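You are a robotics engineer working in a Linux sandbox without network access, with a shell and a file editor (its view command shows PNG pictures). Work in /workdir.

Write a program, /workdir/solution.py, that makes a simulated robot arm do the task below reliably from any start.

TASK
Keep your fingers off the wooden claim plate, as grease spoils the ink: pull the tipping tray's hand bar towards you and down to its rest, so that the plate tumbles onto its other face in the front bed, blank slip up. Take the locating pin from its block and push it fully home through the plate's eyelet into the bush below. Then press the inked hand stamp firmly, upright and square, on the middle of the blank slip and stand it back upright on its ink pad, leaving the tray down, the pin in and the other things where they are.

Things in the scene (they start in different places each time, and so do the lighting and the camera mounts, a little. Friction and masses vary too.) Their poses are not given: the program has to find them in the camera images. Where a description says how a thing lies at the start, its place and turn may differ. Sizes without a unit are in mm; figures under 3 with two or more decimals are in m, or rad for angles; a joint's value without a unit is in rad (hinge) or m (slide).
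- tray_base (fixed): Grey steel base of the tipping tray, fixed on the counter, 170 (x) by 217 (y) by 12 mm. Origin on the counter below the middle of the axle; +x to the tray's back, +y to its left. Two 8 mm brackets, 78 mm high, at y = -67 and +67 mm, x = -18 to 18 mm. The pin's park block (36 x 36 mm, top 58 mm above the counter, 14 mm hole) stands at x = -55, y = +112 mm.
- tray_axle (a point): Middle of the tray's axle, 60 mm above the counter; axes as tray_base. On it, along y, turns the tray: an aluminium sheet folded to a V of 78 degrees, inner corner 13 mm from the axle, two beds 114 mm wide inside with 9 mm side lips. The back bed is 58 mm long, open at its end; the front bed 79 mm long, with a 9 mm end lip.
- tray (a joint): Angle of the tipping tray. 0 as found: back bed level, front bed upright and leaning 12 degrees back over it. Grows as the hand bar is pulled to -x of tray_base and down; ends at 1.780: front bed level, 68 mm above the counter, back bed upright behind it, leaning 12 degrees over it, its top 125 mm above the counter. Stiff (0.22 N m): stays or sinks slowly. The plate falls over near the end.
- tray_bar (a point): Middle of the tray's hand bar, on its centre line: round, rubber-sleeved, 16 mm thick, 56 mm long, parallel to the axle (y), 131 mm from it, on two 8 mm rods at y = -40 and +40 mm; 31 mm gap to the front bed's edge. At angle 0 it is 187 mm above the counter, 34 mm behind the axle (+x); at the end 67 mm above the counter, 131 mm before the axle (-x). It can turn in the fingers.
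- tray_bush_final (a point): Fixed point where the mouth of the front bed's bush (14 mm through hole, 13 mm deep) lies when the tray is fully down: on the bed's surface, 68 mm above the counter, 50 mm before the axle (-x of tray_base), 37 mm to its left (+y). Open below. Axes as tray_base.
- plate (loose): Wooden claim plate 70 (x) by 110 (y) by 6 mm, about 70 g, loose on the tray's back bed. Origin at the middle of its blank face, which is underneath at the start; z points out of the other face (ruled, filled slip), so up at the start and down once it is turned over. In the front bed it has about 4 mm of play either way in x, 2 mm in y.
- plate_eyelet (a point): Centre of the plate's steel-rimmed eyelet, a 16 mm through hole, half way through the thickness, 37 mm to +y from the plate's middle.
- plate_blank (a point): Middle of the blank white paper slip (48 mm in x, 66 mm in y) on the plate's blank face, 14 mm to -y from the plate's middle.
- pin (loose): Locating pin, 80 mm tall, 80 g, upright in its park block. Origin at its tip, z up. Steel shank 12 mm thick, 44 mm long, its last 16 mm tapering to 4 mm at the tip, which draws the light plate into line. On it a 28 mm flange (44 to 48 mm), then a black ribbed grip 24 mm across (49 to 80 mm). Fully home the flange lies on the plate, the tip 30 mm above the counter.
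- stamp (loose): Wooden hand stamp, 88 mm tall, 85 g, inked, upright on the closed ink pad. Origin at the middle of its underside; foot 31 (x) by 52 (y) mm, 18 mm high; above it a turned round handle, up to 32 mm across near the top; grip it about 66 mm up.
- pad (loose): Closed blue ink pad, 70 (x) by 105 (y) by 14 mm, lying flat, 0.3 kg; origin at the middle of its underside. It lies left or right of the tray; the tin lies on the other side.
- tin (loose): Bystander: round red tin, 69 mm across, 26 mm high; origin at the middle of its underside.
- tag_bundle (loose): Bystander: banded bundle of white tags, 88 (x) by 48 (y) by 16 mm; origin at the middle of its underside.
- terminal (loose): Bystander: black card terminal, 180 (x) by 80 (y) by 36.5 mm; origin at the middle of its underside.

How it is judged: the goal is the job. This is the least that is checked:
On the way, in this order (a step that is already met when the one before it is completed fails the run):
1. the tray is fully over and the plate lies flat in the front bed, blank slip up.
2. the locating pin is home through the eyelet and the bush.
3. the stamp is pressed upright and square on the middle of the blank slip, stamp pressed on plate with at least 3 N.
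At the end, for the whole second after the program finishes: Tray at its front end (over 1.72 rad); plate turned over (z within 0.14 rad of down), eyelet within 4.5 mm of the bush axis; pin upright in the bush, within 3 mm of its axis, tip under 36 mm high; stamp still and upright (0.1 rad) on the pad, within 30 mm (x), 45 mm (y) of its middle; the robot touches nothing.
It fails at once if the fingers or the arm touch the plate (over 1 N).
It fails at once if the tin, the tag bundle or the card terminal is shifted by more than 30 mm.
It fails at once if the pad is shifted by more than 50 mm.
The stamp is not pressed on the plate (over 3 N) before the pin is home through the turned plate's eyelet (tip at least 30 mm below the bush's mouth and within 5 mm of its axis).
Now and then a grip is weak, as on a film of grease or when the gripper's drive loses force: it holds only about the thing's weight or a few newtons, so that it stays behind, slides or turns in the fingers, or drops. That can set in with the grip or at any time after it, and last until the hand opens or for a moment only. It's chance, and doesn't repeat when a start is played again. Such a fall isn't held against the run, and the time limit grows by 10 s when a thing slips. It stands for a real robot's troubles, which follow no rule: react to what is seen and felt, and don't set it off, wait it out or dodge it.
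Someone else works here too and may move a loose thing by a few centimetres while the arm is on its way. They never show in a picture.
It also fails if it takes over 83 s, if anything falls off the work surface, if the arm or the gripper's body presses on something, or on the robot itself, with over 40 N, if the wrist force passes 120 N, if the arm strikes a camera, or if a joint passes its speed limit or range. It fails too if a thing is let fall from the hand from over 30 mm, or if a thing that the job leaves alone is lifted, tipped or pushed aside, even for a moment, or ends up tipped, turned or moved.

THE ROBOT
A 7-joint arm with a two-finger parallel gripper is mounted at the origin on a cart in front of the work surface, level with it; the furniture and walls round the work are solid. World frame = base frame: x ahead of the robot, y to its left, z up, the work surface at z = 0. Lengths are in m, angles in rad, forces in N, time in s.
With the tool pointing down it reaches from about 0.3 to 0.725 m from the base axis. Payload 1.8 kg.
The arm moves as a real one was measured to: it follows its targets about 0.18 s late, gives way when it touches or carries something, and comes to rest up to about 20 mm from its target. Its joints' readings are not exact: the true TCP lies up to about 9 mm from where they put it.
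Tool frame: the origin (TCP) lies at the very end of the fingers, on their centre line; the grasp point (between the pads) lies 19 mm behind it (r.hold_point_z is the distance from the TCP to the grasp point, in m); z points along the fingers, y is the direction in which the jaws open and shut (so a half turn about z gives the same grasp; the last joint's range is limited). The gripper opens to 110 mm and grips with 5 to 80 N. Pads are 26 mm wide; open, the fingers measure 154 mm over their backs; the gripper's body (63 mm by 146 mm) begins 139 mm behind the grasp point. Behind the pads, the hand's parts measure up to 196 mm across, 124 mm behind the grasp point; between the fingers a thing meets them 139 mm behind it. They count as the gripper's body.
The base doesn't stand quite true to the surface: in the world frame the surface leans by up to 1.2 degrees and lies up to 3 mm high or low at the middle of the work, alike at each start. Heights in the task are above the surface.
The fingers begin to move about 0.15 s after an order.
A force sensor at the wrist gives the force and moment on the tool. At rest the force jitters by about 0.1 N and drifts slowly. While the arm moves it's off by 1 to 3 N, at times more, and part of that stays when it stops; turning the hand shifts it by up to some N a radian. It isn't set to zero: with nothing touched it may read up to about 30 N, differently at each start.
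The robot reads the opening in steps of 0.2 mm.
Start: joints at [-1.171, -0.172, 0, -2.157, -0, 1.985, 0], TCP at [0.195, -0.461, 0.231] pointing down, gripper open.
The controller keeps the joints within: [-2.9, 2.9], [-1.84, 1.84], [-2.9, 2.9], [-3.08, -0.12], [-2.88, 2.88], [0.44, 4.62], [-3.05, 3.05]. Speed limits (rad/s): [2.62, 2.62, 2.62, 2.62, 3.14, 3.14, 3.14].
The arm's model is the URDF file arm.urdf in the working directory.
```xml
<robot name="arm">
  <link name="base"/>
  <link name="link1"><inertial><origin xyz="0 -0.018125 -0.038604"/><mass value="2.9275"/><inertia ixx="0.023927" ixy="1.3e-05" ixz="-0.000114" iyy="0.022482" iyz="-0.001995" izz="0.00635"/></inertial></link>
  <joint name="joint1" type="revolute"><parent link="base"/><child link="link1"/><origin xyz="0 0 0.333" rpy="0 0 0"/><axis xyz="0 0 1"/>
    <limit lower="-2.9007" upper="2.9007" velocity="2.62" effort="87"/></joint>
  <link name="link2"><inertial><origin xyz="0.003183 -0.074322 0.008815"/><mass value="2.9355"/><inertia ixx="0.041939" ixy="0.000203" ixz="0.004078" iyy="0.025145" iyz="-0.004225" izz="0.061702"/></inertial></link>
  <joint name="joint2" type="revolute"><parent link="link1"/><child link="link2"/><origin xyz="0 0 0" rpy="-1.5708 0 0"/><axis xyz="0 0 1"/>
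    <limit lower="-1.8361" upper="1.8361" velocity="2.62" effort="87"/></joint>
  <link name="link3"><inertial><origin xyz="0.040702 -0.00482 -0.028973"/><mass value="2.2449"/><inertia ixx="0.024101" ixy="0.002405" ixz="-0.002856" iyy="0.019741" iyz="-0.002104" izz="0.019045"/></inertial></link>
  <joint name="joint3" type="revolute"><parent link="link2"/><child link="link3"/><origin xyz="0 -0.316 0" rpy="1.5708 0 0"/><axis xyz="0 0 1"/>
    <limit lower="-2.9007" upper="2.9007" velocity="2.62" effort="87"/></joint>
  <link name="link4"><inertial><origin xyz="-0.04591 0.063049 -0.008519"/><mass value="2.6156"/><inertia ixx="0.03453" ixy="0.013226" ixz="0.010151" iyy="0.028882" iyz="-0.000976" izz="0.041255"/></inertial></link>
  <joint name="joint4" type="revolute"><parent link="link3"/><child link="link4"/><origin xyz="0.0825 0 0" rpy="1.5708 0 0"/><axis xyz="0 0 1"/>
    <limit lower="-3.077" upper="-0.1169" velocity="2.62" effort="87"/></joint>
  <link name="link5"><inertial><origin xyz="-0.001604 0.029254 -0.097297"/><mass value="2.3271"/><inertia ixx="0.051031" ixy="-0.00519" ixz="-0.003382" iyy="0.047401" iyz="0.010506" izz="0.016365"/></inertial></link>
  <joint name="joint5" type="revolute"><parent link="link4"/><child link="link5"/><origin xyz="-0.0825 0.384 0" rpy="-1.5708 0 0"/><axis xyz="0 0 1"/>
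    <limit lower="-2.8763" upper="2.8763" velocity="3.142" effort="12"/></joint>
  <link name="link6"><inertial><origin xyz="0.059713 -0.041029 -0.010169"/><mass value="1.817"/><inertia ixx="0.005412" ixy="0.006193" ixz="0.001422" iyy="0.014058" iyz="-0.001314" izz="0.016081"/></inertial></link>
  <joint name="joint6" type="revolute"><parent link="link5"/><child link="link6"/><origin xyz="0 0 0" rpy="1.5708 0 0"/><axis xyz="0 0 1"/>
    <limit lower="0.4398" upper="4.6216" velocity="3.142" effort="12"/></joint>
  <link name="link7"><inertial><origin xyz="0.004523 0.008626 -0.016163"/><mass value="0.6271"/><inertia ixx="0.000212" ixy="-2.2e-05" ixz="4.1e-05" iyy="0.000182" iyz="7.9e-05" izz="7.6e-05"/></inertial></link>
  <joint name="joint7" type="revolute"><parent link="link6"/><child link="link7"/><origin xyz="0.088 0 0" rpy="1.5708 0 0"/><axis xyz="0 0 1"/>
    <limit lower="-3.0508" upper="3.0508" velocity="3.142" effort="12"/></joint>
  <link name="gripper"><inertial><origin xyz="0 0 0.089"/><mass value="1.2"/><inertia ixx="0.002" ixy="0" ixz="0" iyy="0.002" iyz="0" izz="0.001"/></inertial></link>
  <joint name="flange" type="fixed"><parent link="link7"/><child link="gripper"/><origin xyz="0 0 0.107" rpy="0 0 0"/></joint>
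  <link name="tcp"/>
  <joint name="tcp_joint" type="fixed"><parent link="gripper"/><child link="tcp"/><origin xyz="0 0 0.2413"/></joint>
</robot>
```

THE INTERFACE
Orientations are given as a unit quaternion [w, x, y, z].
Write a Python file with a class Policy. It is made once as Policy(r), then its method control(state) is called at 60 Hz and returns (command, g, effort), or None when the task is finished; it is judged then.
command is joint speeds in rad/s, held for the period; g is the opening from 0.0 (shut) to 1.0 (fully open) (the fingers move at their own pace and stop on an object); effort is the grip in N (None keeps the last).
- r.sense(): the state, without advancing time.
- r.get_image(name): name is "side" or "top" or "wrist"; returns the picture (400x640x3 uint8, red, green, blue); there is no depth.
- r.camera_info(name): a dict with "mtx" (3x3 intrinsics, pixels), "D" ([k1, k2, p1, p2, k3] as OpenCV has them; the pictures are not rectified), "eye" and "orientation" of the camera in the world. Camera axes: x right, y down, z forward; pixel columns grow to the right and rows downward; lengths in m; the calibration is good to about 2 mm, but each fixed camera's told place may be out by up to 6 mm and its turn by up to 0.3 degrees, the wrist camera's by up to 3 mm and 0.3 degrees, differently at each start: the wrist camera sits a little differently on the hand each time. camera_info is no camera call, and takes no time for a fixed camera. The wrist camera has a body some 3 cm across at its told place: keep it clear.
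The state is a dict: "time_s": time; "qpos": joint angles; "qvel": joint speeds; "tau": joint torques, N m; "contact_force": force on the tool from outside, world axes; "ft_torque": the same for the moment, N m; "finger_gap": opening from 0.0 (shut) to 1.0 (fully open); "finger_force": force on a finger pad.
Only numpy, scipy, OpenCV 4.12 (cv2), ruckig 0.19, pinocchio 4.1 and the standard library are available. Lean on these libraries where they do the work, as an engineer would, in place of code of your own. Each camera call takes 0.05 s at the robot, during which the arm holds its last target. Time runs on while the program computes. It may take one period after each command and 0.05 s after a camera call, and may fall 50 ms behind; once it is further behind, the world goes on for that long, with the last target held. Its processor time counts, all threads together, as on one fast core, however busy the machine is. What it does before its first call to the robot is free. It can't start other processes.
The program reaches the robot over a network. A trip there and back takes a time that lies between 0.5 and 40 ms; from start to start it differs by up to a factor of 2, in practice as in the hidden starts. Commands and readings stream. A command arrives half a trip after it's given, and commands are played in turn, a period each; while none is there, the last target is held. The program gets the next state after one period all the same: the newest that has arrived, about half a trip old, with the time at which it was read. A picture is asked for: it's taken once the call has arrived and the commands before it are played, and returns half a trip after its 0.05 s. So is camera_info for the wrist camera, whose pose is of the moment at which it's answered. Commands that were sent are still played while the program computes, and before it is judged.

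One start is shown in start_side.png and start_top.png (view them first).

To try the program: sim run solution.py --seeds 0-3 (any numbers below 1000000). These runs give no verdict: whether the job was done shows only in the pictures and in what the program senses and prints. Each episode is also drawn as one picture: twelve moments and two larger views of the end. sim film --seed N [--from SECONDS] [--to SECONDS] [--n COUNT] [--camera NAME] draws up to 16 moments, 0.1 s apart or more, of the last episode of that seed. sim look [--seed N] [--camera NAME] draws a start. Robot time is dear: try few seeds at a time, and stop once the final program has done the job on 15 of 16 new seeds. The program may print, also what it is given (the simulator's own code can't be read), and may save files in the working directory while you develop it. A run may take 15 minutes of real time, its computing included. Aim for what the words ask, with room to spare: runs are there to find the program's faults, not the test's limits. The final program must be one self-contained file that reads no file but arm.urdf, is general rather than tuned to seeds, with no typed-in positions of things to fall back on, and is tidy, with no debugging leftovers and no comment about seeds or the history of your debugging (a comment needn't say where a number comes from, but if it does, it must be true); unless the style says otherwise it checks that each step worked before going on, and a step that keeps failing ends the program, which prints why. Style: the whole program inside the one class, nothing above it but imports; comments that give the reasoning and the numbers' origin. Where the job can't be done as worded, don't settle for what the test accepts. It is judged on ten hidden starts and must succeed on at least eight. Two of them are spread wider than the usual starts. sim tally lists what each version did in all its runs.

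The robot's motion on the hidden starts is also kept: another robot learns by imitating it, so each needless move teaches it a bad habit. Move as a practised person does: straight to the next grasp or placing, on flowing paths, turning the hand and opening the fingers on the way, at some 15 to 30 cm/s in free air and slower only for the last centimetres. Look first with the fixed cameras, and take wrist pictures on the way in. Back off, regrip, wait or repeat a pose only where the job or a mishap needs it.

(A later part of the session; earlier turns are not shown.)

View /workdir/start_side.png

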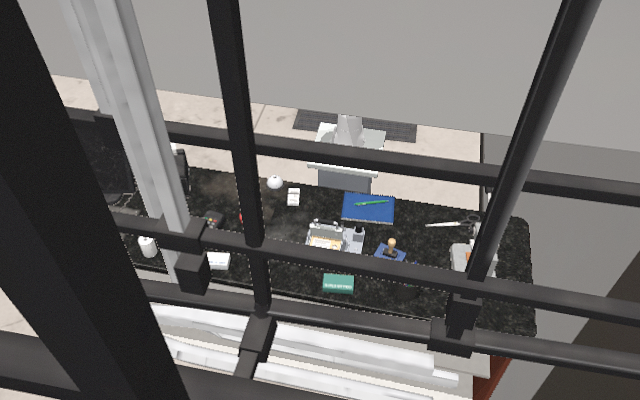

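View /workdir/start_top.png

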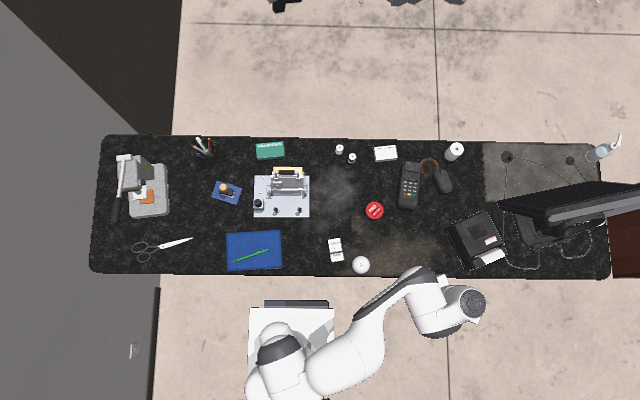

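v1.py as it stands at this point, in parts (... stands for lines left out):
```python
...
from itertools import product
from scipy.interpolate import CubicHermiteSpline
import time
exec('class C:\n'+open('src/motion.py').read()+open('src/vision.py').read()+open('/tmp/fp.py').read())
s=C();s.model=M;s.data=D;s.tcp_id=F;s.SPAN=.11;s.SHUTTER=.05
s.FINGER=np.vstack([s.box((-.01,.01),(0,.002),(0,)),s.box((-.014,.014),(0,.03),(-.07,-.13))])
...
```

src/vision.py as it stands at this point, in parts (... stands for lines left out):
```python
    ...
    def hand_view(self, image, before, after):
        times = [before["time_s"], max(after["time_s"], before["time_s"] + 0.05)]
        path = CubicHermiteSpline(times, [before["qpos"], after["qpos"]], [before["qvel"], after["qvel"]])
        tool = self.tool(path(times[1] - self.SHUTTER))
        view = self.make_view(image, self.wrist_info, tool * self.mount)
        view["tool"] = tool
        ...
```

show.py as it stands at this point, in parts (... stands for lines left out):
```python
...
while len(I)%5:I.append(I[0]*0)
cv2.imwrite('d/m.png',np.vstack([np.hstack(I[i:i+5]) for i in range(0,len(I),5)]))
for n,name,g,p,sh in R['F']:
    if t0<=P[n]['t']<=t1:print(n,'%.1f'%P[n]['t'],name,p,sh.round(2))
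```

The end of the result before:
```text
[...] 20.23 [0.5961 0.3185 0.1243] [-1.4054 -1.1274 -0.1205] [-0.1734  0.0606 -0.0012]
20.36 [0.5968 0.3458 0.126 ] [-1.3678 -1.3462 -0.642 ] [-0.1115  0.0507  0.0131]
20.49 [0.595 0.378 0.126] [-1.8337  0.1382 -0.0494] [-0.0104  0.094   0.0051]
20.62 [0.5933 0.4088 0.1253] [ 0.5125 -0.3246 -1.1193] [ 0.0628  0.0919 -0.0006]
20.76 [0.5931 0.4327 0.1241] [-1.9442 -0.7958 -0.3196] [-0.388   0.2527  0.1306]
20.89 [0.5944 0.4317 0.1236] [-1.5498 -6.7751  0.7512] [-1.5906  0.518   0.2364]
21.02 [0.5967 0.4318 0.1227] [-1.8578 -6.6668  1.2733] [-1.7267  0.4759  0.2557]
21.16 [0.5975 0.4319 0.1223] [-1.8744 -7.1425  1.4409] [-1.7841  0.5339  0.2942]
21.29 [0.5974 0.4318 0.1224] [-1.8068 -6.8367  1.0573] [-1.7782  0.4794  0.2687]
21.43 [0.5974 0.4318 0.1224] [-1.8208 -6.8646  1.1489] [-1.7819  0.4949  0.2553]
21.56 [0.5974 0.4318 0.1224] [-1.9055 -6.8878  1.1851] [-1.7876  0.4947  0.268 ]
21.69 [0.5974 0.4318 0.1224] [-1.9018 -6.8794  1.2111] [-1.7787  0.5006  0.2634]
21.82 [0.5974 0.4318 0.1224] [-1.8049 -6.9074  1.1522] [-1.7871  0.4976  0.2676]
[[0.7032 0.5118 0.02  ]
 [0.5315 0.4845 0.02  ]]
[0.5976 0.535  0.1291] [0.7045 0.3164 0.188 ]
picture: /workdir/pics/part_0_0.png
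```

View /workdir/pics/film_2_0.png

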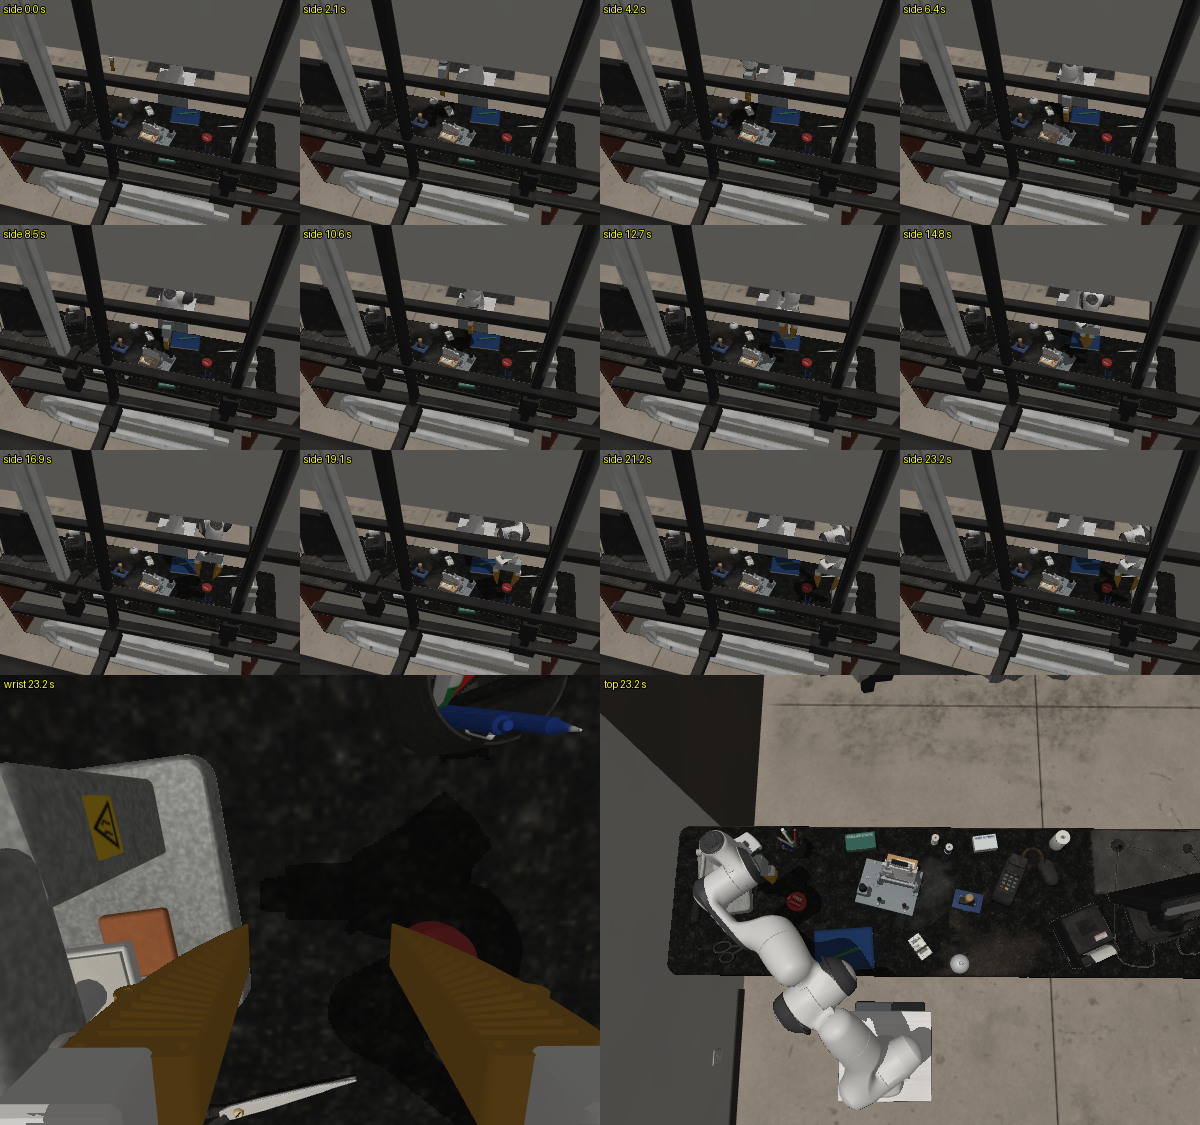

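```bash
cd /workdir; cat > src/head.py <<'E'
from collections import deque
from itertools import product

import cv2
import numpy as np
import pinocchio as pin
from scipy.interpolate import CubicHermiteSpline


class Policy:
    """Tips the claim plate over, pins it, and stamps its blank slip.

    The job is one generator, which control() advances by a period at a time.
    The top camera says roughly where things are; wrist pictures taken on the
    way in place them relative to the hand, so the joints' errors drop out.
    Lengths are in m, angles in rad, forces in N.
    """

    class Mishap(Exception):
        """A step did not work; the message says how."""

    DT = 1 / 60
    SPAN = 0.110                                # the gripper's full opening
    SHUTTER = 0.05                              # a picture shows the start of its 0.05 s
    FLIP = np.diag([1.0, -1.0, -1.0])           # tool axes to hand axes, whose z points up
    UP = np.array([0.0, 0, 1, 0, 0, 0])
    FIXED = 1e-5                                # spread of a number that a fit must leave alone

    # The arm's springs, dampers and dry friction, rounded from a fit to its
    # logged torques and motion in free air.
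    JOINT_SPRING = np.array([40.0, 30, 50, 25, 35, 25, 10])
    JOINT_DAMPER = np.array([4.0, 6, 5, 5, 3, 2, 1])
    FLANGE_SPRING = np.array([400.0, 400, 400, 15, 15, 15])
    FLANGE_DAMPER = np.array([37.0, 37, 37, 2, 2, 2])
    FRICTION = np.array([0.37, 1.0, 0.45, 0.77, 0.7, 0.73, 0.32])

    # Places in the tray's axes, from the task's description.
    TRAY_END = 1.78
    PARKED = np.array([-0.055, 0.112, 0.014])   # pin's tip: block's top 58 mm less the 44 mm shank
    HOME = np.array([-0.050, 0.037, 0.030])     # pin's tip when fully home
    SLIP = np.array([-0.050, -0.014, 0.074])    # slip's middle: bed 68 mm plus plate 6 mm
    EYELET = np.array([0.0, 0.051, 0.0])        # from the slip's middle: 14 + 37 mm
    PAD_TOP = 0.014

    # Height of the fingertips above each thing's origin when it is gripped.
    BAR_GRIP = -0.016                           # the bar lies about at the grasp point
    PIN_GRIP = 0.056                            # stays 12 mm off the plate with the pin home
    STAMP_GRIP = 0.047                          # grasp point 66 mm up, as the task advises

    def __init__(self, r):
        cv2.setNumThreads(1)
        self.r = r
        self.model = pin.buildModelFromUrdf("arm.urdf")
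        self.data = self.model.createData()
        self.tcp_id, self.flange_id = self.model.getFrameId("tcp"), self.model.getFrameId("gripper")
        self.q_low, self.q_high = self.model.lowerPositionLimit + 0.1, self.model.upperPositionLimit - 0.1
        self.make_shapes()

        self.top_info, self.wrist_info = r.camera_info("top"), r.camera_info("wrist")
        self.state = r.sense()
        hand = self.hand(self.state["qpos"])
        self.mount = hand.inverse() * self.camera_pose(self.wrist_info)
        self.tcp, self.gap = hand.translation, self.SPAN
        self.forces = deque(maxlen=15)

        self.q_ref, self.q_target = self.state["qpos"].copy(), self.state["qpos"].copy()
        self.goal = self.pose_of(hand)
        self.strokes, self.history = [], deque(maxlen=20)
        self.clock, self.dead_time = 0.0, 0.11  # the arm's measured delay; survey() adds the network's
        self.soft, self.firm, self.load, self.push = False, 1.0, np.zeros(7), 0.0
        self.opening, self.effort, self.held_gap = self.SPAN, 30.0, None

        self.tray = self.slip = self.pin = self.pad = self.stamp = None
        self.tray_angle, self.printed = 0.0, False
        self.script = self.job()

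    def make_shapes(self):
        """Convex bodies as point clouds. Sizes not in the task were measured in wrist pictures."""
        box, turned = self.box, self.turned
        self.fingertip = np.vstack([box((-0.010, 0.010), (0, 0.002), (0,)),
                                    box((-0.014, 0.014), (0, 0.029), (0.070,))])
        self.finger = np.vstack([self.fingertip, box((-0.016, 0.016), (0, 0.036), (0.070, 0.150))])
        self.base = box((-0.100, 0.070), (-0.081, 0.136), (0.012,))
        self.block = box((-0.073, -0.037), (0.094, 0.130), (0.012, 0.058))
        # The tray's moving parts, as they lie when it is fully down.
        self.bar = turned((-0.028, 0.008), (0.028, 0.008))[:, [0, 2, 1]] + [-0.131, 0, 0.067]
        self.rods = [turned((-0.133, 0.004), (-0.092, 0.004))[:, [2, 1, 0]] + [0, y, 0.066]
                     for y in (-0.04, 0.04)]
        self.front_bed = box((-0.092, -0.008), (-0.060, 0.060), (0.064, 0.077))
        self.back_bed = np.vstack([box((-0.012, -0.005), (-0.060, 0.060), (0.068,)),
                                   box((-0.024, -0.017), (-0.060, 0.060), (0.125,))])
        # The plate is placed by the middle of its blank slip.
        self.paper = box((-0.024, 0.024), (-0.033, 0.033), (0,))
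        self.plate = box((-0.035, 0.035), (-0.041, 0.069), (0,))
        self.pin_head = turned((0.044, 0.014), (0.048, 0.014), (0.080, 0.012))
        self.pad_lid = box((-0.035, 0.035), (-0.0525, 0.0525), (0.007, 0.014))
        self.knob = turned((0.052, 0.0085), (0.058, 0.0115), (0.066, 0.0144), (0.074, 0.0154),
                           (0.081, 0.0137), (0.086, 0.009), (0.088, 0.003))
        self.neck = turned((0.018, 0.008), (0.055, 0.008))
        self.foot = np.vstack([box((-0.013, 0.013), (-0.023, 0.023), (0.003, 0.017)),
                               box((-0.010, 0.010), (-0.026, 0.026), (0.003, 0.017))])

    def control(self, state):
        # Camera calls take time; the reference keeps pace, but never leaps after a long stall.
        passed = state["time_s"] - self.state["time_s"]
        self.clock += self.DT if passed < 2.2 * self.DT else min(passed, 0.12)
        self.state = state
        self.tcp, self.gap = self.hand(state["qpos"]).translation, state["finger_gap"] * self.SPAN
        self.forces.append(state["contact_force"])
        try:
            if self.held_gap is not None and abs(self.gap - self.held_gap) > 0.007:
                self.held_gap = None
                self.script.throw(self.Mishap("it slipped from the fingers"))
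            else:
                next(self.script)
        except StopIteration:
            return None
        return self.track(), self.opening / self.SPAN, self.effort

E
cat > src/task.py <<'E'
    # ----------------------------------------------------------------- the job

    def job(self):
        try:
            self.survey()
            yield
            yield from self.attempt("turning the tray", self.turn_tray, self.recover_tray)
            yield from self.attempt("setting the pin", self.set_pin, self.recover_pin)
            yield from self.attempt("stamping", self.use_stamp, self.recover_stamp)
            print("Done: the plate is turned, pinned and stamped, and the stamp is back on its pad.")
        except self.Mishap as mishap:
            print(f"Stopping: {mishap}.")
        yield from self.finish(-self.dead_time)

    def attempt(self, name, step, recover):
        """Run a step. After a mishap, recover() looks again and says if the step is done after all."""
        for tries in range(4):
            try:
                if not (tries and (yield from recover())):
                    yield from step()
                return
            except self.Mishap as mishap:
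                print(f"At {self.state['time_s']:.1f} s, {name}: {mishap}.")
                self.brake()
        raise self.Mishap(f"{name} keeps failing")

    def turn_tray(self):
        def grasp(angle=None):
            middle = self.swung(self.bar.mean(0), self.tray_angle if angle is None else angle)
            return self.on_tray(middle + [0, 0, self.BAR_GRIP], -np.pi / 2)

        # Once the tray is well over, a finger has only the 31 mm gap before the front bed.
        yield from self.approach(grasp, self.see_tray, 0.065, 0.060 if self.tray_angle < 0.6 else 0.032)
        # A light grip lets the rubber sleeve turn in the fingers, so the hand can stay upright.
        yield from self.grip(0.016, 14.0)
        start, near_end = self.tray_angle, max(self.tray_angle, self.TRAY_END - 0.06)
        origin, sweep = grasp(), near_end - start
        self.soft = True
        self.stroke(lambda u: grasp(start + u * sweep) - origin, 0.5 + sweep)
        yield from self.finish(0.25)
        rest = grasp(self.TRAY_END)
        felt, above = yield from self.press(rest, 6.0, slack=0.012)
        if not felt or above > 0.007:
            raise self.Mishap("the bar did not come up against its rest")
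        yield from self.release(0.030)
        self.go(self.goal + 0.085 * self.UP)
        yield from self.finish(0.35)
        if not self.see_plate():
            raise self.Mishap("the plate does not lie blank side up in the front bed")

    def set_pin(self):
        def look():
            view = self.wrist_view()
            self.see_plate(view)
            self.see_pin(view)

        yield from self.approach(lambda: self.over(self.pin, self.PIN_GRIP), look, 0.065, 0.050)
        yield from self.grip(0.024, 40.0)
        offset = self.grip_offset(self.pin)
        # The tip is carried 14 mm above the bed's 77 mm high lips. It aims between the
        # eyelet and the bush, so that it enters both, and its taper then draws the plate in.
        home = self.on_tray(self.HOME) + offset
        entry = home + 0.061 * self.UP
        entry[:2] += 0.4 * (self.at(self.slip, self.EYELET) - self.at(self.tray, self.HOME))[:2]
        self.go(self.goal + (entry[2] - self.goal[2]) * self.UP)
        yield from self.finish(0.25)
        self.go(entry)
        yield from self.finish(0.15)
        self.go(entry - 0.025 * self.UP, 0.6)
        yield from self.finish(0.25)
        felt, above = yield from self.press(home, 6.0, slack=0.005)
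        if above > 0.004:
            raise self.Mishap(f"the pin stopped {1000 * above:.0f} mm short of home")
        yield from self.release(0.040)
        self.go(self.goal + 0.070 * self.UP)
        yield from self.finish(0.3)
        if not self.pin_is_home():
            raise self.Mishap("the pin is not seen home")

    def use_stamp(self):
        yield from self.approach(lambda: self.over(self.stamp, self.STAMP_GRIP), self.see_stamp, 0.085, 0.062)
        yield from self.grip(0.031, 50.0)
        self.in_hand = self.hold_of(self.stamp)
        if not self.printed:
            yield from self.print_slip()
        yield from self.return_stamp()

    def print_slip(self):
        def target():
            return self.hand_for(self.over(self.slip, 0.0))

        # The foot travels 135 mm up, over the pin (110 mm) and the back bed (125 mm).
        self.go(self.goal + (target()[2] + 0.061 - self.goal[2]) * self.UP)
        yield from self.finish(0.5)
        self.go(target() + 0.061 * self.UP)
        yield from self.finish(0.25)
        self.go(target() + 0.010 * self.UP, 0.8)
        yield from self.finish(0.55)
        self.see_held_stamp()
        self.steer(target() + 0.010 * self.UP)
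        yield from self.finish(0.2)
        # Four times the 3 N that the task asks for, held long enough to leave a clear print.
        felt, above = yield from self.press(target(), 12.0, slack=0.008, dwell=0.35)
        if not felt or above > 0.030:
            raise self.Mishap("the stamp did not bear firmly on the slip")
        self.printed = True
        # The height of the contact tells how far the stamp has slid in the fingers.
        self.in_hand.translation[2] -= above
        self.unload()
        self.soft = False
        self.go(self.goal + 0.063 * self.UP)
        yield from self.finish(0.25)

    def return_stamp(self):
        def target():
            return self.hand_for(self.over(self.pad, self.PAD_TOP))

        height = (self.goal[2] - target()[2]) * self.UP
        self.go(target() + height)
        yield from self.finish(0.45)
        self.see_pad()
        self.steer(target() + height)
        self.go(target() + 0.010 * self.UP)
        yield from self.finish(0.55)
        self.see_pad()
        self.steer(target() + 0.010 * self.UP)
        yield from self.finish(0.2)
        felt, above = yield from self.press(target(), 3.5, slack=0.008)
        yield from self.release(0.060)
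        self.go(self.goal + 0.065 * self.UP)
        yield from self.finish(0.1)
        if not (self.see_stamp() and self.stamp_is_on_pad()):
            raise self.Mishap("the stamp is not seen standing on its pad")

    # ----------------------------------------------------------------- mishaps

    def recover_tray(self):
        yield from self.release(0.030)
        self.go(self.goal + 0.065 * self.UP)
        yield from self.finish()
        self.see_tray_angle()
        return False

    def recover_pin(self):
        yield from self.finish()
        self.wrist_view()
        yield from self.release(0.045)
        self.go(self.goal + (0.15 - self.goal[2]) * self.UP)
        yield from self.finish()
        if self.pin_is_home():
            return True
        if not self.see_pin(self.wrist_view()):
            raise self.Mishap("the pin is lost")

    def recover_stamp(self):
        yield from self.finish()
        self.wrist_view()
        yield from self.release(0.060)
        self.go(self.goal + (0.18 - self.goal[2]) * self.UP)
        yield from self.finish()
        if not self.see_stamp():
            raise self.Mishap("the stamp is lost")

    # ---------------------------------------------------------------- handling

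    def on_tray(self, point, turn=0.0):
        """Upright pose at a point given in the tray's axes."""
        return np.r_[self.at(self.tray, point), 0, 0, self.tray[5] + turn]

    def over(self, thing, height):
        """Upright pose on a thing's axis, turned as the thing is."""
        return np.r_[self.at(thing, [0, 0, height]), 0, 0, thing[5]]

    def hold_of(self, thing):
        """Where a thing just gripped lies in the hand; the jaws have centred it along y."""
        hold = self.hand(self.state["qpos"]).inverse() * self.placement(thing)
        return pin.SE3(pin.exp3(pin.log3(hold.rotation) * [0, 1, 1]), hold.translation * [1, 0, 1])

    def hand_for(self, pose):
        """The hand's pose that puts the held thing at pose."""
        return self.pose_of(self.placement(pose) * self.in_hand.inverse())

    def grip_offset(self, thing):
        self.in_hand = self.hold_of(thing)
        return self.hand_for(self.over(thing, 0)) - self.over(thing, 0)

    def approach(self, grasp, look, height, opening):
        """Swing in over a grasp and down onto it, correcting the aim from pictures on the way."""
        self.opening = opening
        self.go(grasp() + height * self.UP, speed=0.22)
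        yield from self.finish(0.7)
        look()
        self.steer(grasp() + height * self.UP)
        # Go down only when two looks agree: someone may have moved the thing.
        for _ in range(5):
            yield from self.finish(0.3)
            look()
            if self.steer(grasp() + height * self.UP) > 0.008:
                continue
            self.go(grasp())
            yield from self.wait(0.25)
            look()
            if np.linalg.norm((grasp() - self.goal)[:3]) < 0.010:
                self.steer(grasp())
                yield from self.settle()
                return
            self.brake()
            self.go(grasp() + height * self.UP)
        raise self.Mishap("the thing to be gripped does not keep still")

    def grip(self, width, effort):
        """Shut the fingers on a thing of the given width; the pads give by up to 5 mm."""
        self.opening, self.effort = 0.0, effort
        end = self.clock + 0.9
        while self.clock < end and self.state["finger_force"] < 0.8 * effort:
            yield
        yield from self.wait(0.05)
        if not width - 0.008 < self.gap < width + 0.005:
            raise self.Mishap(f"the fingers shut to {1000 * self.gap:.0f} mm, not {1000 * width:.0f} mm")
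        self.held_gap = self.gap

    def press(self, pose, force, slack, dwell=0.0):
        """Lower the hand softly to pose, where contact is due, and bear down with force.

        Gives up slack below pose. Returns whether the force was felt, and the height above pose.
        """
        # The sensor has no zero, and its error grows with speed: compare with the last 0.25 s.
        zero = np.mean(self.forces, 0)[2]

        def felt():
            return np.median(np.array(self.forces)[-5:, 2]) - zero

        self.soft = True
        self.go(pose, 0.3 + abs(self.goal[2] - pose[2]) / 0.06)
        while self.time_left() > 0.05 and felt() < force + 4.0:
            yield
        if self.time_left() > 0.05:
            self.brake()
        while felt() < force and self.push < force + 8.0 and self.tcp[2] > pose[2] - slack:
            self.push += (6.0 + force) * self.DT
            yield
        yield from self.wait(dwell)
        return felt() > 0.6 * force, self.tcp[2] - pose[2]

    def unload(self):
        """Stop bearing down, and take the place where the hand has come to rest as the goal."""
        self.push = 0.0
        self.go(self.pose_of(self.hand(self.state["qpos"])), 0.2)

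    def release(self, opening):
        self.unload()
        self.opening, self.held_gap = opening, None
        end = self.clock + 0.8
        while self.clock < end and self.gap < opening - 0.006:
            yield
        self.soft = False

    # ------------------------------------------------------ finding the things

    def survey(self):
        """Find the tray and the pad from above, and check the wrist camera against the fingertips."""
        view, fixed = self.top_view(), self.FIXED
        middle, half = [0.55, 0.0, 0.012], [0.30, 0.60]       # all that the arm can reach ahead
        # The steel base reads over 130 and the counter under 70. The bar is pulled
        # towards the robot, so the tray faces it within 60 degrees.
        chart, grid = self.map_of(view, view["light"], middle, half, 0.005)
        rim = self.box((-0.120, 0.070), (-0.101, 0.156), (0,))
        rough, score = self.match(np.clip((chart - 70) / 60, 0, 1), grid, [(rim, -1), (self.base, 1)],
                                  np.radians(np.arange(-60, 61, 4)))
        if score < 0.5:
            raise self.Mishap("the top camera does not show the tray")
        self.tray, _ = self.fit(view, rough - 0.012 * self.UP, [(self.base, "light", 1)],
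                                [0.01, 0.01, fixed, fixed, fixed, 0.1], reaches=(3, 2))
        self.slip, self.pin = self.on_tray(self.SLIP), self.on_tray(self.PARKED)
        self.pad, score = self.match_pad(view, middle, half, [])
        if score < 0.45:
            raise self.Mishap("the top camera does not show the ink pad")
        self.stamp = self.over(self.pad, self.PAD_TOP)

        # The camera's told place is out by up to 3 mm; where the fingertips appear shows by how much.
        called = self.r.sense()["time_s"]
        view = self.wrist_view()
        self.dead_time += np.clip(self.r.sense()["time_s"] - called - self.SHUTTER, 0.0, 0.05)
        view.update(pose=self.mount, hidden=[self.box((-0.02, 0.014), (-0.12, 0.12), (0.04, 0.12))])
        tips = [(tip, "wood", 1) for tip in self.pair(self.fingertip)]
        seen, shares = self.fit(view, np.zeros(6), tips, [0.003, 0.003, 0.003, fixed, fixed, fixed])
        if shares.min() > 0.5:
            self.mount.translation -= seen[:3]

    def swung(self, points, angle):
        """Points of the lowered tray, turned back about its axle to the given angle."""
        axle = np.array([0.0, 0.0, 0.060])
        return (points - axle) @ pin.exp3(np.array([0.0, self.TRAY_END - angle, 0.0])).T + axle

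    def see_tray(self, view=None):
        """Correct the tray's pose from its base's outline, and from the bar while that stands over it."""
        view = view or self.wrist_view()
        parts = [(self.base, "light", 1)]
        if self.tray_angle == 0.0:
            parts.append((self.swung(self.bar, 0.0), "light", -1))
        # The plate overhangs the back bed by 12 mm.
        beds = [self.front_bed, np.vstack([self.back_bed, self.back_bed + [-0.010, 0, 0.018]])]
        hidden = [self.at(self.tray, b) for b in (self.block, *(self.swung(b, self.tray_angle) for b in beds))]
        pose, shares = self.fit(view, self.over(self.tray, 0.0), parts,
                                [0.008, 0.008, 0.004, 0.005, 0.005, 0.03], hidden, (14, 6, 3))
        if shares[0] > 0.55:
            self.tray = pose

    def see_tray_angle(self):
        """Find how far the tray is over: the angle at which bar and rods best lie on edges."""
        view = self.wrist_view()

        def agreement(angle):
            parts = [(self.swung(self.bar, angle), "light", -1)]
            parts += [(self.swung(rod, angle), "light", 1) for rod in self.rods]
            return self.fit(view, self.tray, parts, [0.001] * 2 + [self.FIXED] * 4, reaches=(3,))[1].sum()

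        self.tray_angle = max(np.linspace(0.0, self.TRAY_END, 60), key=agreement)

    def see_plate(self, view=None):
        """Place the slip in the lowered tray; true if the plate lies there blank side up."""
        view = view or self.wrist_view()
        self.tray_angle = self.TRAY_END
        self.see_tray(view)
        due, hidden = self.on_tray(self.SLIP), [self.at(self.tray, self.back_bed)]
        pose, shares = self.fit(view, due, [(self.paper, "wood", -1), (self.plate, "wood", 1)],
                                [0.005, 0.005, 0.001, self.FIXED, self.FIXED, 0.03], hidden, (8, 4, 3))
        if shares[0] < 0.5 or np.linalg.norm((pose - due)[:2]) > 0.008:
            return False
        self.slip = pose
        # The filled slip's ruled lines are thin and dark; shadows are broad.
        inside = self.cover(view, [self.at(pose, 0.8 * self.paper)], 0) > self.cover(view, view["hidden"] + hidden, 5)
        lines = cv2.morphologyEx(view["light"], cv2.MORPH_BLACKHAT, np.ones((7, 7), np.uint8))
        return np.sum((lines > 0.4 * view["light"])[inside]) <= 0.05 * inside.sum()

    def see_pin(self, view):
        """Place the pin in its block, where it has 1 mm of play; true if it is there."""
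        due = self.on_tray(self.PARKED)
        pose, shares = self.fit(view, due, [(self.pin_head, "light", -1)],
                                [0.0015] * 2 + [self.FIXED] * 4, reaches=(5, 3))
        self.pin = pose if shares[0] > 0.5 else due
        return shares[0] > 0.5

    def pin_is_home(self):
        view = self.wrist_view()
        plate_in_place = self.see_plate(view)
        due = self.on_tray(self.HOME)
        pose, shares = self.fit(view, due, [(self.pin_head, "light", -1)],
                                [0.001, 0.001, 0.01] + [self.FIXED] * 3, reaches=(6, 3))
        return plate_in_place and shares[0] > 0.5 and pose[2] - due[2] < 0.008

    def match_pad(self, view, centre, half, hidden):
        """Rough pose of the pad: a blue patch of its size, whatever stands on its middle."""
        cell, centre = 0.004, [centre[0], centre[1], self.tray[2] + self.PAD_TOP]
        chart, grid = self.map_of(view, view["blue"], centre, half, cell)
        blue = np.uint8(chart > 15)
        _, labels, stats, _ = cv2.connectedComponentsWithStats(blue)
        blue[stats[labels, cv2.CC_STAT_AREA] * cell ** 2 > 1.6 * 0.070 * 0.105] = 0
        unseen, _ = self.map_of(view, self.cover(view, view["hidden"] + hidden), centre, half, cell)
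        patches = [(1.35 * self.pad_lid, -1), (self.pad_lid, 1), (1.3 * self.foot, 0)]
        # A half turn looks the same: take the turn nearer the tray's, which spares the wrist.
        pose, score = self.match(np.where(unseen > 0, np.float32(0.5), blue), grid, patches,
                                 self.tray[5] + np.radians(np.arange(-90, 90, 6)))
        return pose - self.PAD_TOP * self.UP, score

    def see_pad(self, view=None):
        """Place the pad, searching 9 cm around if it is not where it was; true if it is seen."""
        view = view or self.wrist_view()
        stamp = self.stamp if self.held_gap is None else self.pose_of(view["hand"] * self.in_hand)
        hidden = [self.at(stamp, 1.1 * body) for body in (self.knob, self.neck, self.foot)]
        for search in (False, True):
            guess = self.match_pad(view, self.pad, [0.15, 0.15], hidden)[0] if search else self.pad
            pose, shares = self.fit(view, guess, [(self.pad_lid, "blue", 1)],
                                    [0.01, 0.01, 0.003, self.FIXED, self.FIXED, 0.1], hidden)
            if shares[0] > 0.7:
                self.pad = pose
                return True
        return False

    def see_stamp(self):
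        """Place the standing stamp: its knob tells where it is, and its foot how it is turned."""
        view, fixed = self.wrist_view(), self.FIXED
        self.see_pad(view)
        floor = self.pad[2] + self.PAD_TOP
        wood = np.uint8((view["wood"] > 35) & (self.cover(view, view["hidden"]) == 0))
        chart, grid = self.map_of(view, wood, [*self.stamp[:2], floor + 0.074], [0.1, 0.1], 0.002)
        rough, score = self.match(chart, grid, [(1.5 * self.knob, -1), (self.knob, 1)], [0.0])
        if score < 0.6:
            return False
        guess = np.r_[rough[:2], floor, 0, 0, self.stamp[5]]
        pose, shares = self.fit(view, guess, [(self.knob, "wood", 1)], [0.01] * 2 + [fixed] * 4, reaches=(5, 3))
        if shares[0] < 0.55:
            return False
        self.stamp = pose
        foot, share = self.fit_foot(view, pose, [("blue", -1), ("light", -1)], 0.0015)
        if share > 0.45:
            self.stamp[5] = foot[5]
        return True

    def fit_foot(self, view, stamp, tints, play):
        """Best fit of the foot under a stamp's handle, over all its turns, and the share that fits."""
        hidden = [self.at(stamp, self.knob), self.at(stamp, self.neck)]
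        parts = [(self.foot, *tint) for tint in tints]
        spread = [play, play, self.FIXED, self.FIXED, self.FIXED, 0.3]
        fits = [self.fit(view, stamp + [0, 0, 0, 0, 0, turn], parts, spread, hidden, (6, 3))
                for turn in np.radians([0, -20, 20, -45, 45, -75, 75])]
        pose, shares = max(fits, key=lambda fit: fit[1].mean())
        return pose, shares.mean()

    def see_held_stamp(self):
        """Over the tray the dark foot stands out: correct where it lies in the hand."""
        view = self.wrist_view()
        foot, share = self.fit_foot(view, self.pose_of(view["hand"] * self.in_hand), [("light", -1)], 0.003)
        if share > 0.6:
            self.in_hand = view["hand"].inverse() * self.placement(foot)

    def stamp_is_on_pad(self):
        """True if the whole foot is on the lid."""
        return np.all(np.abs(self.placement(self.pad).actInv(self.stamp[:3].copy())[:2]) < [0.019, 0.026])
E
python3 - <<'E'
m=open('src/motion.py').read()
m=m.replace('''    def tool(self, q):
        pin.framesForwardKinematics(self.model, self.data, q)
        return self.data.oMf[self.tcp_id].copy()
''','''    def placement(self, pose):
        return pin.SE3(self.frame(pose), pose[:3].copy())

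    @staticmethod
    def pose_of(placement):
        rotation = placement.rotation
        turn = np.arctan2(rotation[1, 0] - rotation[0, 1], rotation[0, 0] + rotation[1, 1])
        lean = pin.log3(rotation @ pin.exp3(np.array([0.0, 0.0, -turn])))
        return np.r_[placement.translation, lean[:2], turn]

    def hand(self, q):
        pin.framesForwardKinematics(self.model, self.data, q)
        return self.data.oMf[self.tcp_id] * pin.SE3(self.FLIP, np.zeros(3))
''').replace("self.frame(pose) @ np.diag([1.0, -1.0, -1.0])","self.frame(pose)").replace("self.tool(q)","self.hand(q)")
a=m.index('    def go(');b=m.index('    def reference(')
m=m[:a]+'''    def go(self, pose, duration=None, speed=0.2):
        """Begin a straight stroke that takes the goal to pose."""
        step = pose - self.goal
        self.stroke(lambda u: u * step, duration or self.time_for(step, speed))

    def steer(self, pose):
        """Bend the move under way so that it ends at pose; returns by how far."""
        step = pose - self.goal
        self.go(pose, max(self.time_left(), self.time_for(step)))
        return np.linalg.norm(step[:3])

    def time_for(self, step, speed=0.2):
        """Time for a step at a mean speed, at most 1 rad/s of turn, and gentle if it is short."""
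        # The wrist lies 348 mm behind the TCP (URDF); the arm is straight with it 0.78 m out.
        if np.linalg.norm(self.at(self.goal + step, [0, 0, 0.348])[:2]) > 0.755:
            raise self.Mishap("the next place is out of reach")
        length = np.linalg.norm(step[:3])
        return max(length / speed, 2.6 * np.sqrt(length), np.linalg.norm(step[3:]), 0.25)

'''+m[b:]
a=m.index('    def halt(');b=m.index('    def wait(')
m=m[:a]+'''    def brake(self):
        """Drop what is left of all strokes and come to rest within 0.15 s."""
        now = self.reference(self.clock)
        run_out = 0.075 * (now - self.reference(self.clock - self.DT)) / self.DT
        # The second half of a 0.3 s stroke, which begins at the present speed.
        self.goal, self.strokes = now + run_out, [(self.clock - 0.15, 0.3, lambda u: 2 * u * run_out)]

'''+m[b:]
m=m.replace('''        torque = inertial + damper @ speed + friction + self.load
''','''        bearing = -self.push * self.jacobian(q, self.tcp_id)[2]
        torque = inertial + damper @ speed + friction + self.load + bearing
''')
m=m.replace('''    def settle(self, tolerance=0.002, patience=0.6):
        """Run until the hand itself is at the goal."""
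        yield from self.finish()
        end = self.clock + patience
        while self.clock < end and np.linalg.norm(self.tcp - self.goal[:3]) > tolerance:
            yield
''','''    def settle(self):
        """Run until the hand itself is all but at the goal; it arrives before the fingers can move."""
        yield from self.finish(0.05)
        end = self.clock + 0.8
        while self.clock < end and np.linalg.norm(self.tcp - self.goal[:3]) > 0.004:
            yield
        if np.linalg.norm(self.tcp - self.goal[:3]) > 0.008:
            raise self.Mishap("something is in the hand's way")
''')
open('src/motion.py','w').write(m)
v=open('src/vision.py').read()
a=v.index('        tool = self.tool(path');b=v.index('    @staticmethod\n    def project')
v=v[:a]+'''        hand = self.hand(path(times[1] - self.SHUTTER))
        view = self.make_view(image, self.wrist_info, hand * self.mount)
        view.update(hand=hand, hidden=[self.at(self.pose_of(hand), f) for f in self.pair(self.finger)])
        return view

    def pair(self, finger):
        """Both fingers at the present opening, in the hand's axes."""
        return [(finger + [0, self.gap / 2, 0]) * [1, side, 1] for side in (-1, 1)]

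'''+v[b:]
open('src/vision.py','w').write(v)
s=open('show.py').read()
s=s.replace("if t0<=P[n]['t']<=t1:print","if len(sys.argv)>3 and t0<=P[n]['t']<=t1 and name not in('fit_foot','<listcomp>','agreement'):print")
open('show.py','w').write(s)
l=open('src/log.py').read()
l=l.replace("        s.P[v['n']]['lines']+=","        if traceback.extract_stack(limit=2)[0].name not in('fit_foot','agreement'):s.P[v['n']]['lines']+=")
l=l.replace("    def save(s):","""    def fit_foot(s,v,st,*a):
        p,sh=super().fit_foot(v,st,*a);s.P[v['n']]['lines']+=[s.project(v,s.at(p,s.foot))];s.FITS.append((v['n'],'FOOT',st.copy(),p.copy(),np.array([sh])));return p,sh
    def press(s,*a,**k):
        z=np.mean(s.forces,0);o=yield from super().press(*a,**k);print('press t=%.1f'%s.state['time_s'],o[0],'err',((s.tcp-a[0][:3])*1e3).round(1),'push %.1f'%s.push,'F',(s.forces[-1]-z).round(1));return o
    def save(s):""")
open('src/log.py','w').write(l)
E
bash go.sh 1; python3 show.py 1 0 99
```

View /workdir/d/m.png

View /workdir/d/p.png

```text
seed 1: ran (26.65 s, 0.07 s of it while the program computed)
  peaks (forces smoothed over 0.04 s; joint_speed as a share of its limit): {'wrist_N': 14.65, 'joint_speed': 0.52}
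    press t=7.5 True err [-1.4  3.1 -7.4] push 14.2 F [ 1.8 -1.   6.7]
    press t=13.5 True err [-2.  -0.7 -1.2] push 10.2 F [-0.2  2.4  6.6]
    press t=20.5 True err [0.5 1.3 1.8] push 16.2 F [ 0.5  1.9 14.5]
    press t=24.2 True err [-1.9 -0.5 -3.1] push 8.7 F [-0.4  0.7  3.9]
    Done: the plate is turned, pinned and stamped, and the stamp is back on its pad.
seed 1 drawn, picture: /workdir/pics/film_6_1.png
1 run
0 0.0 survey [ 0.6366  0.0119 -0.     -0.      0.      0.2227] [0.82]
1 0.1 survey [0.0012 0.0016 0.0007 0.     0.     0.    ] [0.96 1.  ]
2 2.5 see_tray [ 0.6497 -0.0004  0.0019 -0.0004  0.0027  0.2221] [0.97 0.73]
3 2.9 see_tray [ 0.6486 -0.0015  0.0009  0.0002 -0.0001  0.2201] [0.99 0.  ]
4 3.2 see_tray [ 0.6486 -0.0012  0.0006 -0.0004  0.0003  0.2202] [0.94 0.27]
5 8.1 see_tray [0.6477 0.0023 0.0014 0.0007 0.0001 0.2249] [0.92]
5 8.1 see_plate [ 0.6016 -0.0221  0.0766  0.     -0.      0.2221] [0.82 0.93]
6 9.0 see_tray [0.6464 0.0008 0.0015 0.0001 0.0001 0.2248] [0.94]
6 9.0 see_plate [ 0.6002 -0.024   0.077  -0.      0.      0.2253] [1.   0.91]
6 9.0 see_pin [ 0.5672  0.0996  0.0155 -0.     -0.      0.2248] [0.78]
7 9.4 see_tray [ 0.6462 -0.0012  0.0016  0.0002  0.0002  0.2246] [0.92]
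7 9.4 see_plate [ 0.5996 -0.0271  0.0758 -0.     -0.      0.2212] [0.72 0.74]
7 9.4 see_pin [ 0.5673  0.0966  0.0157 -0.      0.      0.2246] [0.95]
8 9.7 see_tray [ 0.6461 -0.0016  0.0015 -0.0001  0.0002  0.2242] [0.91]
8 9.7 see_plate [ 0.5991 -0.0282  0.0756 -0.     -0.      0.2273] [0.73 0.72]
8 9.7 see_pin [ 0.5669  0.0959  0.0156 -0.      0.      0.2242] [0.93]
9 14.1 see_tray [ 0.6455 -0.0022  0.0011 -0.0001  0.0002  0.2246] [0.92]
9 14.1 see_plate [ 0.5984 -0.0265  0.0753  0.      0.      0.2254] [0.6  0.74]
9 14.1 pin_is_home [ 0.5881  0.0227  0.0315 -0.     -0.      0.2246] [0.79]
10 14.9 see_pad [0.5569 0.3154 0.0026 0.     0.     0.2856] [0.76]
10 14.9 see_stamp [0.5529 0.318  0.0166 0.     0.     0.3274] [0.76]
10 14.9 FOOT [0.5531 0.3172 0.0166 0.     0.     0.426 ] [0.82]
11 15.3 see_pad [0.5575 0.3176 0.0067 0.     0.     0.2862] [1.]
11 15.3 see_stamp [ 0.5553  0.3163  0.0207 -0.     -0.      0.426 ] [0.91]
11 15.3 FOOT [0.5547 0.3162 0.0207 0.     0.     0.4261] [0.76]
12 15.5 see_pad [0.5576 0.318  0.008  0.     0.     0.2863] [1.]
12 15.5 see_stamp [ 0.5554  0.3164  0.022   0.     -0.      0.4261] [0.88]
12 15.5 FOOT [ 0.5548  0.3165  0.022  -0.     -0.      0.4109] [0.8]
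13 18.5 FOOT [ 0.5956 -0.0244  0.1336  0.0002  0.0012  0.233 ] [0.89]
14 22.2 see_pad [0.5581 0.3165 0.0083 0.     0.     0.2853] [0.9]
15 22.5 see_pad [0.5581 0.3175 0.0086 0.     0.     0.2815] [1.]
16 25.1 see_pad [0.5575 0.3187 0.0083 0.     0.     0.283 ] [1.]
16 25.1 see_stamp [ 0.5584  0.316   0.0223  0.     -0.      0.4109] [0.85]
16 25.1 FOOT [ 0.5579  0.3162  0.0223 -0.     -0.      0.2663] [0.8]
```

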